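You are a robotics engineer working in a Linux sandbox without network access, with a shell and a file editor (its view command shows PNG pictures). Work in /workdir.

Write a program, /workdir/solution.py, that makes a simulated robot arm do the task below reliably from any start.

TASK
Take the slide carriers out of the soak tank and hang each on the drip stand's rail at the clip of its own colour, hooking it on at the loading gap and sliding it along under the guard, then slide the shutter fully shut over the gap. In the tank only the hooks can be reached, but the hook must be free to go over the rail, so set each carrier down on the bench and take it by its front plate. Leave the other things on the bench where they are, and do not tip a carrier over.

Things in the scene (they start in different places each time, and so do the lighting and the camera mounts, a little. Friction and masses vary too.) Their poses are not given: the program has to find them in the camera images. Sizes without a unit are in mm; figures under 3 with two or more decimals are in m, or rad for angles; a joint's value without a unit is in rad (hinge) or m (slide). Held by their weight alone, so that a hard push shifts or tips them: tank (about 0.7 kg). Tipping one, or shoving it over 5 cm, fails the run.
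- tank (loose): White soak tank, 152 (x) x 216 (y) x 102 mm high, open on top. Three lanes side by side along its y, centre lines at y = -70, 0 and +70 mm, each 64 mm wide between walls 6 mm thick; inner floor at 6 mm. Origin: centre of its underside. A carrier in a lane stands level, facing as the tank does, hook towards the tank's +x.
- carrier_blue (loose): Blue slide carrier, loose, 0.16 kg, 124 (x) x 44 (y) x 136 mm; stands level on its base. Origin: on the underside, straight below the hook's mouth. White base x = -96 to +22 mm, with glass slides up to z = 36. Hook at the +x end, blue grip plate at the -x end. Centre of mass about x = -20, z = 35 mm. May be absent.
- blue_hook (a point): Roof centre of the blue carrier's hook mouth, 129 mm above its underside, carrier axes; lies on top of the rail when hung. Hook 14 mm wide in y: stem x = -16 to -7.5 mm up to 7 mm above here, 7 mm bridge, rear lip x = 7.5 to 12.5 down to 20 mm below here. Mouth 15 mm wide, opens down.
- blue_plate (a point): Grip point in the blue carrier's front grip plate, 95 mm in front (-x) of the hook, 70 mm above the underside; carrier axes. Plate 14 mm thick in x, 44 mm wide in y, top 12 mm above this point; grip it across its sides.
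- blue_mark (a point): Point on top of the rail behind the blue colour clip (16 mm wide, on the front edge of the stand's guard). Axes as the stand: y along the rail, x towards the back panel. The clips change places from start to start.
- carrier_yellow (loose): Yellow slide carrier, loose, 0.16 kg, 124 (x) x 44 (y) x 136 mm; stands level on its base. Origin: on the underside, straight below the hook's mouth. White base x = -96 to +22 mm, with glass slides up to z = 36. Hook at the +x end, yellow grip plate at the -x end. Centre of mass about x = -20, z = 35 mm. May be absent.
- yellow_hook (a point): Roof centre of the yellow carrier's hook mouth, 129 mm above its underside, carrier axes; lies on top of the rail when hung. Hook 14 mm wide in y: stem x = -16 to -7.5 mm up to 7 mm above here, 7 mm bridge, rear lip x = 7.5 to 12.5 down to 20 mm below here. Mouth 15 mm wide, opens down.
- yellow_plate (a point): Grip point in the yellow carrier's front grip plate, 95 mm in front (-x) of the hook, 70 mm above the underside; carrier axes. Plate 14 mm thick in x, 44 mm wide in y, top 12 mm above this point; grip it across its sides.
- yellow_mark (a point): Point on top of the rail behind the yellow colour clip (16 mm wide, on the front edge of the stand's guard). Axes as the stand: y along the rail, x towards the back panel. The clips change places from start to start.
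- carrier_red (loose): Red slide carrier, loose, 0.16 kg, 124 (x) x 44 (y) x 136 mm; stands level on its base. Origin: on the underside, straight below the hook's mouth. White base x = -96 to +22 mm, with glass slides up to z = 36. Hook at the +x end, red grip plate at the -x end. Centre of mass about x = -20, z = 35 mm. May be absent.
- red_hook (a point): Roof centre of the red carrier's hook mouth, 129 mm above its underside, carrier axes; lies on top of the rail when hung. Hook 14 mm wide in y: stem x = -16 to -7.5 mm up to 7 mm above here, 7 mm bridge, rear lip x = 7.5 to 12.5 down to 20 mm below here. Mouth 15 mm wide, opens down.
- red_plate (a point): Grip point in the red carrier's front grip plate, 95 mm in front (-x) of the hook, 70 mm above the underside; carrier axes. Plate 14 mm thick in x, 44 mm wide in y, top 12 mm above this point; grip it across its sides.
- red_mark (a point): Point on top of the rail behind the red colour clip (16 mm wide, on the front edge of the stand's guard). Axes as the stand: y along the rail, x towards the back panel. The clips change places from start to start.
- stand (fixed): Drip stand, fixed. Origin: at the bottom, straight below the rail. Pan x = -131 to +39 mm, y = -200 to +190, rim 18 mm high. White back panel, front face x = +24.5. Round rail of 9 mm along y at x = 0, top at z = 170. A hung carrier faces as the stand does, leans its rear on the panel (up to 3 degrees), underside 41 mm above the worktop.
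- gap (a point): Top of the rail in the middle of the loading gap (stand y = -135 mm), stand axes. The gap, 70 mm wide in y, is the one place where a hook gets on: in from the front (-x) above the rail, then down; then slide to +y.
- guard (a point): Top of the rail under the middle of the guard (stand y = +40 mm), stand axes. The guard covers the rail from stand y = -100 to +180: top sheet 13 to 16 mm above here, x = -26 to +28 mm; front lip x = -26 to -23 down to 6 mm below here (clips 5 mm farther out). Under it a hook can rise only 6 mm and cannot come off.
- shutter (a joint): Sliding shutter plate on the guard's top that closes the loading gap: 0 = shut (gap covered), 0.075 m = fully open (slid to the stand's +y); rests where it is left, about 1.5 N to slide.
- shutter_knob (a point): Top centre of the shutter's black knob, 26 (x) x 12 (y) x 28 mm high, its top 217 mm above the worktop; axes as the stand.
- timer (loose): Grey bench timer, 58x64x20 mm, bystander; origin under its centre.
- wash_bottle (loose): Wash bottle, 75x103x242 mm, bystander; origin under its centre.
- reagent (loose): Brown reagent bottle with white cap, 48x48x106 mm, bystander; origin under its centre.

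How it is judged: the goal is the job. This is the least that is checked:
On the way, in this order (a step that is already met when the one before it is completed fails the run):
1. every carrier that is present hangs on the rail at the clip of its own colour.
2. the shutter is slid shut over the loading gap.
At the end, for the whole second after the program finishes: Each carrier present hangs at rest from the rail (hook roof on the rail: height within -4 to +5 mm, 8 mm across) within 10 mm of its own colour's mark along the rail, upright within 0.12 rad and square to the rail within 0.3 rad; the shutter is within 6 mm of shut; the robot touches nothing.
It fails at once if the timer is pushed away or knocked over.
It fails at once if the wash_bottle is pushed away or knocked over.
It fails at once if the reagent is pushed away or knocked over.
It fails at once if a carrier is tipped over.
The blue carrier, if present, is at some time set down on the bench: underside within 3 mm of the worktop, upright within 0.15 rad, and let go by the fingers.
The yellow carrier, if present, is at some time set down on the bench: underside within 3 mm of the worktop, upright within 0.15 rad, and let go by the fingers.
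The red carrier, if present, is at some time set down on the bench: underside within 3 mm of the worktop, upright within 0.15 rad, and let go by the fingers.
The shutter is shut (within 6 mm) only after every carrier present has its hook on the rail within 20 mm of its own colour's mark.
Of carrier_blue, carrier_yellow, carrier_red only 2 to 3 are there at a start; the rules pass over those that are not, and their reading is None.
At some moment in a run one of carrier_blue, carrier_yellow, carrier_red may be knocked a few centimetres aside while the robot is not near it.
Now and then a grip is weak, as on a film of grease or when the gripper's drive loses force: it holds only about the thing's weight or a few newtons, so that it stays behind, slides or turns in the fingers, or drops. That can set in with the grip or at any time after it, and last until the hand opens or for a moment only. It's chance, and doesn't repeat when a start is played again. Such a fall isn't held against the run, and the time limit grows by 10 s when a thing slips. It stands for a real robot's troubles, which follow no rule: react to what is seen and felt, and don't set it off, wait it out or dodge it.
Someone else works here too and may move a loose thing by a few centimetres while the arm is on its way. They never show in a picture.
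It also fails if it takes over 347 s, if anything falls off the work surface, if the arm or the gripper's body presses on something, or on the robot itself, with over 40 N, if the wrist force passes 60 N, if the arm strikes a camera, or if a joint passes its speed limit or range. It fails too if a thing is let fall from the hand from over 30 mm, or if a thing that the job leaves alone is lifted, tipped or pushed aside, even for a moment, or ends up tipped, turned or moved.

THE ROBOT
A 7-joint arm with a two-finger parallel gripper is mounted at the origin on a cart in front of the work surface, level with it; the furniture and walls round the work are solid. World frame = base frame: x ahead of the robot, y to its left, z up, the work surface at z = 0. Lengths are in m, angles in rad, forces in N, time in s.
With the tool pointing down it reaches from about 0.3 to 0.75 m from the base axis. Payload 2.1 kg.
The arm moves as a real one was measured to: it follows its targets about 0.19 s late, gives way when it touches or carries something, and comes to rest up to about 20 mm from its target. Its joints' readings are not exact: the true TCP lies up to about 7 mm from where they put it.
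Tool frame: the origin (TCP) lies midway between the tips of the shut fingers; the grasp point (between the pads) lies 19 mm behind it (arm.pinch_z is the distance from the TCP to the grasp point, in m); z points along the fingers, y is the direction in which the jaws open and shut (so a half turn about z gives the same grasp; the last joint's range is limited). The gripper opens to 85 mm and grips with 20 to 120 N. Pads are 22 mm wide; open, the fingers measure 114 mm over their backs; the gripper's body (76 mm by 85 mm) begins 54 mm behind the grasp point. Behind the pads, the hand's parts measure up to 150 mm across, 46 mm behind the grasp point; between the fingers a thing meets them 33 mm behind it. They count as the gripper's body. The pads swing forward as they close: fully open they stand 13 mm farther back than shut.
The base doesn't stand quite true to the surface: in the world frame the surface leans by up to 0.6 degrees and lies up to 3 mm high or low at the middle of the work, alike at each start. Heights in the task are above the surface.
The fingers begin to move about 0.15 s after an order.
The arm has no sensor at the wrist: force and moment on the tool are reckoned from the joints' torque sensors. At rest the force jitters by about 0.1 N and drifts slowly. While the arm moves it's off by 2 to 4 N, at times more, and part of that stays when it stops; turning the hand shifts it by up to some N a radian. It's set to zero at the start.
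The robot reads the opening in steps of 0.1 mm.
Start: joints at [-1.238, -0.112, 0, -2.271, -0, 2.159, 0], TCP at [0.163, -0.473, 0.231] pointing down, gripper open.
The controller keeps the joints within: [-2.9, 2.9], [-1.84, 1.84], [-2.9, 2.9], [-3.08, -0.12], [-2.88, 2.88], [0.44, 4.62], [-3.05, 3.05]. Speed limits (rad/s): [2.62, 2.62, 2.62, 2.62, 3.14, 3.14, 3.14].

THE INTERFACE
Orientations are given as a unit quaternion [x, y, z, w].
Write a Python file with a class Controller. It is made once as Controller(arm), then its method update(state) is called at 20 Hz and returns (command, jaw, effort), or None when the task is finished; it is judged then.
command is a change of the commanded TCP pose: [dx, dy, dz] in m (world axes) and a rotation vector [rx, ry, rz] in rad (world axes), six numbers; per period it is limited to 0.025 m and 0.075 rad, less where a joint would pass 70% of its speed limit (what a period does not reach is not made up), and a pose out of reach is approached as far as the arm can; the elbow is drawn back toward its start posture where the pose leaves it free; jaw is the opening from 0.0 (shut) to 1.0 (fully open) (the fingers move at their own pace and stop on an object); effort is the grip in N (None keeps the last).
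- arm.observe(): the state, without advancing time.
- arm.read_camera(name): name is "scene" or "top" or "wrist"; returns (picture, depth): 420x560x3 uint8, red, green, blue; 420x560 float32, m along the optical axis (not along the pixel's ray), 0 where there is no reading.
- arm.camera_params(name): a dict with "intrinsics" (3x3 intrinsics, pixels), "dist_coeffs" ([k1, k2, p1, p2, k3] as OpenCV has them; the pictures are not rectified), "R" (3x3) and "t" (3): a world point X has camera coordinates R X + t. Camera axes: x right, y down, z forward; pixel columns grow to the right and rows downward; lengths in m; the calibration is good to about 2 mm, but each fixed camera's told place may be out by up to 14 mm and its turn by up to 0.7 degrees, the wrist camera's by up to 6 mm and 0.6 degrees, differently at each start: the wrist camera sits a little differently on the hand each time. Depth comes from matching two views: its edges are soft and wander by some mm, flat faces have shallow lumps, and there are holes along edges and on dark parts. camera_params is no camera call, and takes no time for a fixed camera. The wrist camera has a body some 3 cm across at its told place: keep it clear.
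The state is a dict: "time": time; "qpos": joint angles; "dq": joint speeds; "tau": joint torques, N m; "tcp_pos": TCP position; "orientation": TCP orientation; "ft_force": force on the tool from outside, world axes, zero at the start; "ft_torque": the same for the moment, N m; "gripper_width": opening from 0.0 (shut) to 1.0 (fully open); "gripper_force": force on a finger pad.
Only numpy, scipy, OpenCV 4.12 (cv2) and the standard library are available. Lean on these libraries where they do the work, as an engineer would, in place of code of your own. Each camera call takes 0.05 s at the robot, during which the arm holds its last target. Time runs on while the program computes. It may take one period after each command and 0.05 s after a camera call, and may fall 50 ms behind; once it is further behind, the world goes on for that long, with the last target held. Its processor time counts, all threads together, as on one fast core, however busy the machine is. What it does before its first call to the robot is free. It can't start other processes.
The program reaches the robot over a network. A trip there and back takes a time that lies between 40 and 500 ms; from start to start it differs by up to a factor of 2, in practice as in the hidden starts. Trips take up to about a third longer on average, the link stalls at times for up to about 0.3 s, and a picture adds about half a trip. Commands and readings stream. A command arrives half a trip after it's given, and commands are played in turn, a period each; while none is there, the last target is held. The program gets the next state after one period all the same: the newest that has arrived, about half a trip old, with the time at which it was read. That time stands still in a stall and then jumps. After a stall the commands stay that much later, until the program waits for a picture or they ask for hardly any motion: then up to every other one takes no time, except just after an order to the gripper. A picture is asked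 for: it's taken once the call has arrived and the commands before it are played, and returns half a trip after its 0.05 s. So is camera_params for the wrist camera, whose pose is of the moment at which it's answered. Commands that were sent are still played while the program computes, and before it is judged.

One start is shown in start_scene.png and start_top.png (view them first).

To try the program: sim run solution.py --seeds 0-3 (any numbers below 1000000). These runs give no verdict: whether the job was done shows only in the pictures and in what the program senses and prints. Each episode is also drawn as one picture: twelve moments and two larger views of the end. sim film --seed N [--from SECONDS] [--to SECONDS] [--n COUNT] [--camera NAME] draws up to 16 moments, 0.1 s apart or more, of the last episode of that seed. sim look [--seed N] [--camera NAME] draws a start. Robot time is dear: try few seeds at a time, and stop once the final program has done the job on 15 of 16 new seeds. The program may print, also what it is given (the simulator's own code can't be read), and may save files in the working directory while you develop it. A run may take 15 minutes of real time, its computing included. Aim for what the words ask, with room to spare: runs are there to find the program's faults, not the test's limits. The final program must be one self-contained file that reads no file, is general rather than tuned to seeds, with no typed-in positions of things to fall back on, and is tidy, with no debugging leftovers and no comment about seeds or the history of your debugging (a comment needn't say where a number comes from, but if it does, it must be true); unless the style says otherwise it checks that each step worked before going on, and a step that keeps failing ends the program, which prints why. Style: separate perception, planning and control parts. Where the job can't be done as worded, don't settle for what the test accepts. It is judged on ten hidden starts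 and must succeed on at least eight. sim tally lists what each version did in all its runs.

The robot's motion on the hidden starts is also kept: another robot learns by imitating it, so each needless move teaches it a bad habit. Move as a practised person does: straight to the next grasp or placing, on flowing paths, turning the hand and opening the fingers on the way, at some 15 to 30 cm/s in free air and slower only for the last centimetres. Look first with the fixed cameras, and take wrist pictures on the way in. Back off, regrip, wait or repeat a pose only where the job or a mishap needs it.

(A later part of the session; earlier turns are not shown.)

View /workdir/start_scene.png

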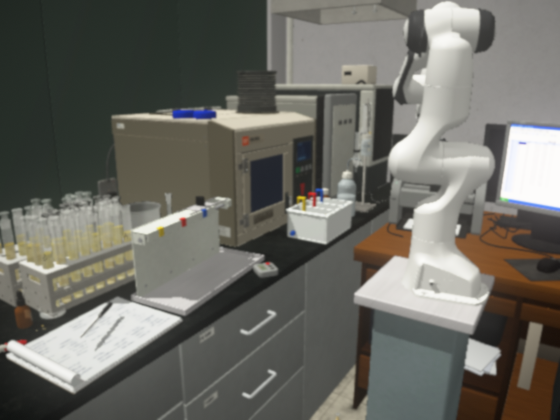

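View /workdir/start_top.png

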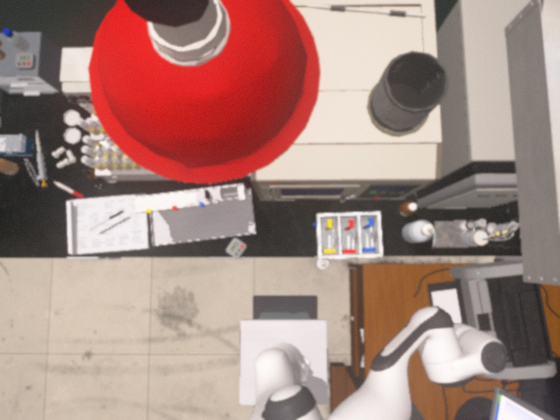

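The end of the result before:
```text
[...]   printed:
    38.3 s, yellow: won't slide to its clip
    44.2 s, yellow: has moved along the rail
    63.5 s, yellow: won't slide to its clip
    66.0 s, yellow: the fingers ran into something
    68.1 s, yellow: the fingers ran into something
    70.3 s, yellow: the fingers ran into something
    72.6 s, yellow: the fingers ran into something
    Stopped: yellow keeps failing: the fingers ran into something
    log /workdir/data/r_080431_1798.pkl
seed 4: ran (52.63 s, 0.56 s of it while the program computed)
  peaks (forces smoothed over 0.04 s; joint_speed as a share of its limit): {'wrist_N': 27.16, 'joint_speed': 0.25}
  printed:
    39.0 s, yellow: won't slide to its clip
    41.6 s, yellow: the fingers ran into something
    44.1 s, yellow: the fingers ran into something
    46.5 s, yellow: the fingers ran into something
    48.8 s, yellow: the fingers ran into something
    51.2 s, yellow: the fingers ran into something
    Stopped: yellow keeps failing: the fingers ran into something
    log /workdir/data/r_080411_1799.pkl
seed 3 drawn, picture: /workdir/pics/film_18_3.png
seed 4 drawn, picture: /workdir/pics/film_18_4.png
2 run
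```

```bash
cd /workdir/dev; python3 an.py 1799 9 43
```

View /workdir/pics/a.png

View /workdir/pics/b.png

```text
9.39 hang/approach/go_and_look/settle | 9.73 hang/reach_and_close/move | 10.82 hang/reach_and_close/settle | 11.07 hang/reach_and_close/order_jaws | 11.12 hang/confirm_grip/wait_for | 11.60 hang/confirm_grip/order_jaws | 11.65 hang/carry/move | 13.36 hang/carry/settle | 13.66 hang/hook_on/carry/move | 15.23 hang/hook_on/carry/settle | 15.44 hang/slide_to_mark/carry/move | 17.79 hang/slide_to_mark/carry/settle | 18.09 hang/slide_to_mark/order_jaws | 18.42 hang/slide_to_mark/wait_for | 18.68 set_on_bench/approach/go_and_look/move | 21.62 set_on_bench/approach/go_and_look/settle | 21.98 set_on_bench/reach_and_close/move | 23.10 set_on_bench/reach_and_close/settle | 23.35 set_on_bench/reach_and_close/order_jaws | 23.40 set_on_bench/confirm_grip/wait_for | 23.87 set_on_bench/confirm_grip/order_jaws | 23.92 set_on_bench/carry/move | 26.47 set_on_bench/carry/settle | 26.57 set_on_bench/let_go/order_jaws | 26.62 set_on_bench/let_go/wait_for | 26.91 hang/approach/go_and_look/move | 27.66 hang/approach/go_and_look/settle | 28.02 hang/reach_and_close/move | 29.10 hang/reach_and_close/settle | 29.34 hang/reach_and_close/order_jaws | 29.39 hang/confirm_grip/wait_for | 29.85 hang/confirm_grip/order_jaws | 29.91 hang/carry/move | 31.58 hang/carry/settle | 31.88 hang/hook_on/carry/move | 33.40 hang/hook_on/carry/settle | 33.65 hang/slide_to_mark/carry/move | 35.35 hang/slide_to_mark/carry/settle | 35.65 hang/slide_to_mark/carry/move | 36.54 hang/slide_to_mark/carry/settle | 36.90 hang/slide_to_mark/carry/move | 37.83 hang/slide_to_mark/carry/settle | 38.27 hang/slide_to_mark/order_jaws | 38.74 hang/slide_to_mark/wait_for | 39.01 move_along_rail/approach/go_and_look/move | 39.65 move_along_rail/approach/go_and_look/settle | 40.01 move_along_rail/reach_and_close/move | 41.63 move_along_rail/approach/go_and_look/move | 42.12 move_along_rail/approach/go_and_look/settle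 | 42.43 move_along_rail/reach_and_close/move
10.0 4 fit_stand [] [566.7 317.5   1.9] [  0.   0. 303.] 16ms
10.0 4 fit_carrier ['blue'] [529.2  24.4   1.8] [-14.  -7.  38.] hook-guess [-0.5 -5.6  0.4] hook@stand [-122.3 -260.4  128.9] [ -14.8   -5.1 -197.4] 20ms
10.0 4 plate_is_free [] True 4ms
12.3 6 fit_held_carrier ['blue'] [529.3  26.5  30.4] [-11.  -7.  50.] hook-guess [-0.1  2.2 -0.3] 24ms
13.9 7 fit_stand [] [581.9 321.4   2.5] [  0.  -0. 232.] 15ms
13.9 7 fit_held_carrier ['blue'] [569.4 166.2  73. ] [  4.   4. 235.] hook-guess [ 0.  -0.6  0.5] hook@stand [ -47.5 -149.2  199.5] [ 4.8  3.3 -0.6] 27ms
18.3 8 fit_stand [] [576.4 323.2   4.2] [  0.  -0. 233.] 16ms
18.3 8 fit_held_carrier ['blue'] [545.8 463.3  43.2] [ -8.  12. 246.] hook-guess [ 0.   0.3 -0.1] hook@stand [  4.2 144.  168. ] [-6.5 12.6 10.6] 26ms
22.2 10 fit_carrier ['yellow'] [ 520.2 -186.3    8. ] [  2.  -4. -95.] hook-guess [-4.1 -3.4  2. ] 20ms
22.2 10 plate_is_free [] False 4ms
23.6 11 spot_hung_plate ['blue'] 151.83432472373062 0ms
23.6 11 find_free_place [] [528.   50.7 -17.2] 15ms
28.2 12 fit_stand [] [581.3 321.5   1.9] [  0.  -0. 241.] 16ms
28.2 12 fit_carrier ['yellow'] [544.5  41.4   1.5] [-23.  -5. 118.] hook-guess [-1.2 -3.6 -0.6] hook@stand [-102.7 -259.7  128.6] [ -23.4   -2.5 -117.4] 28ms
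28.2 12 plate_is_free [] True 4ms
29.6 13 spot_hung_plate ['blue'] 151.83432472373062 0ms
30.6 14 fit_held_carrier ['yellow'] [544.6  44.   31.2] [-19.  -6. 124.] hook-guess [0.2 1.2 0. ] 24ms
32.1 15 fit_stand [] [581.4 321.7   2.3] [  0.  -0. 232.] 15ms
32.1 15 fit_held_carrier ['yellow'] [565.6 176.7  72.1] [-28.   5. 242.] hook-guess [-0.   1.6 -0.5] hook@stand [ -47.6 -134.4  198.7] [-26.6   8.6   6.2] 20ms
35.9 16 fit_stand [] [570.8 350.9   4. ] [  0.  -0. 235.] 16ms
35.9 16 fit_held_carrier ['yellow'] [570.4 366.9  43.1] [  8.   4. 240.] hook-guess [-0.5 -0.6  0.9] hook@stand [  3.8  14.5 168.1] [8.1 3.3 4.6] 24ms
37.1 17 fit_stand [] [562.1 385.8   4.3] [  0.  -0. 236.] 20ms
37.1 17 fit_held_carrier ['yellow'] [559.6 396.8  42.7] [-13.   6. 248.] hook-guess [ 0.2  1.4 -0.8] hook@stand [  1.1  12.9 167.3] [-12.    7.5  11.9] 20ms
38.7 18 fit_stand [] [556.8 406.5   4.5] [  0.  -0. 235.] 16ms
38.7 18 fit_held_carrier ['yellow'] [551.6 429.2  43.2] [ 12.   1. 231.] hook-guess [ 0.3 -1.7  0.1] hook@stand [  0.1  21.7 167.7] [12.1 -0.5 -5.1] 20ms
40.2 20 fit_stand [] [553.8 416.5   5.1] [  0.  -0. 234.] 16ms
40.2 20 fit_carrier ['yellow'] [555.5 422.9  43.4] [-12. -33. 230.] hook-guess [-0.8 -3.8  0.1] hook@stand [ -1.    7.7 167.2] [-16.1 -31.4  -6. ] 24ms
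42.7 21 fit_stand [] [552.  423.9   5.2] [  0.  -0. 238.] 16ms
42.7 21 fit_carrier ['yellow'] [555.7 423.7  43.2] [ -3. -34. 215.] hook-guess [ 0.3 -0.4 -0.2] hook@stand [ -0.7   0.1 166.9] [ -6.7 -33.  -20.4] 20ms
```

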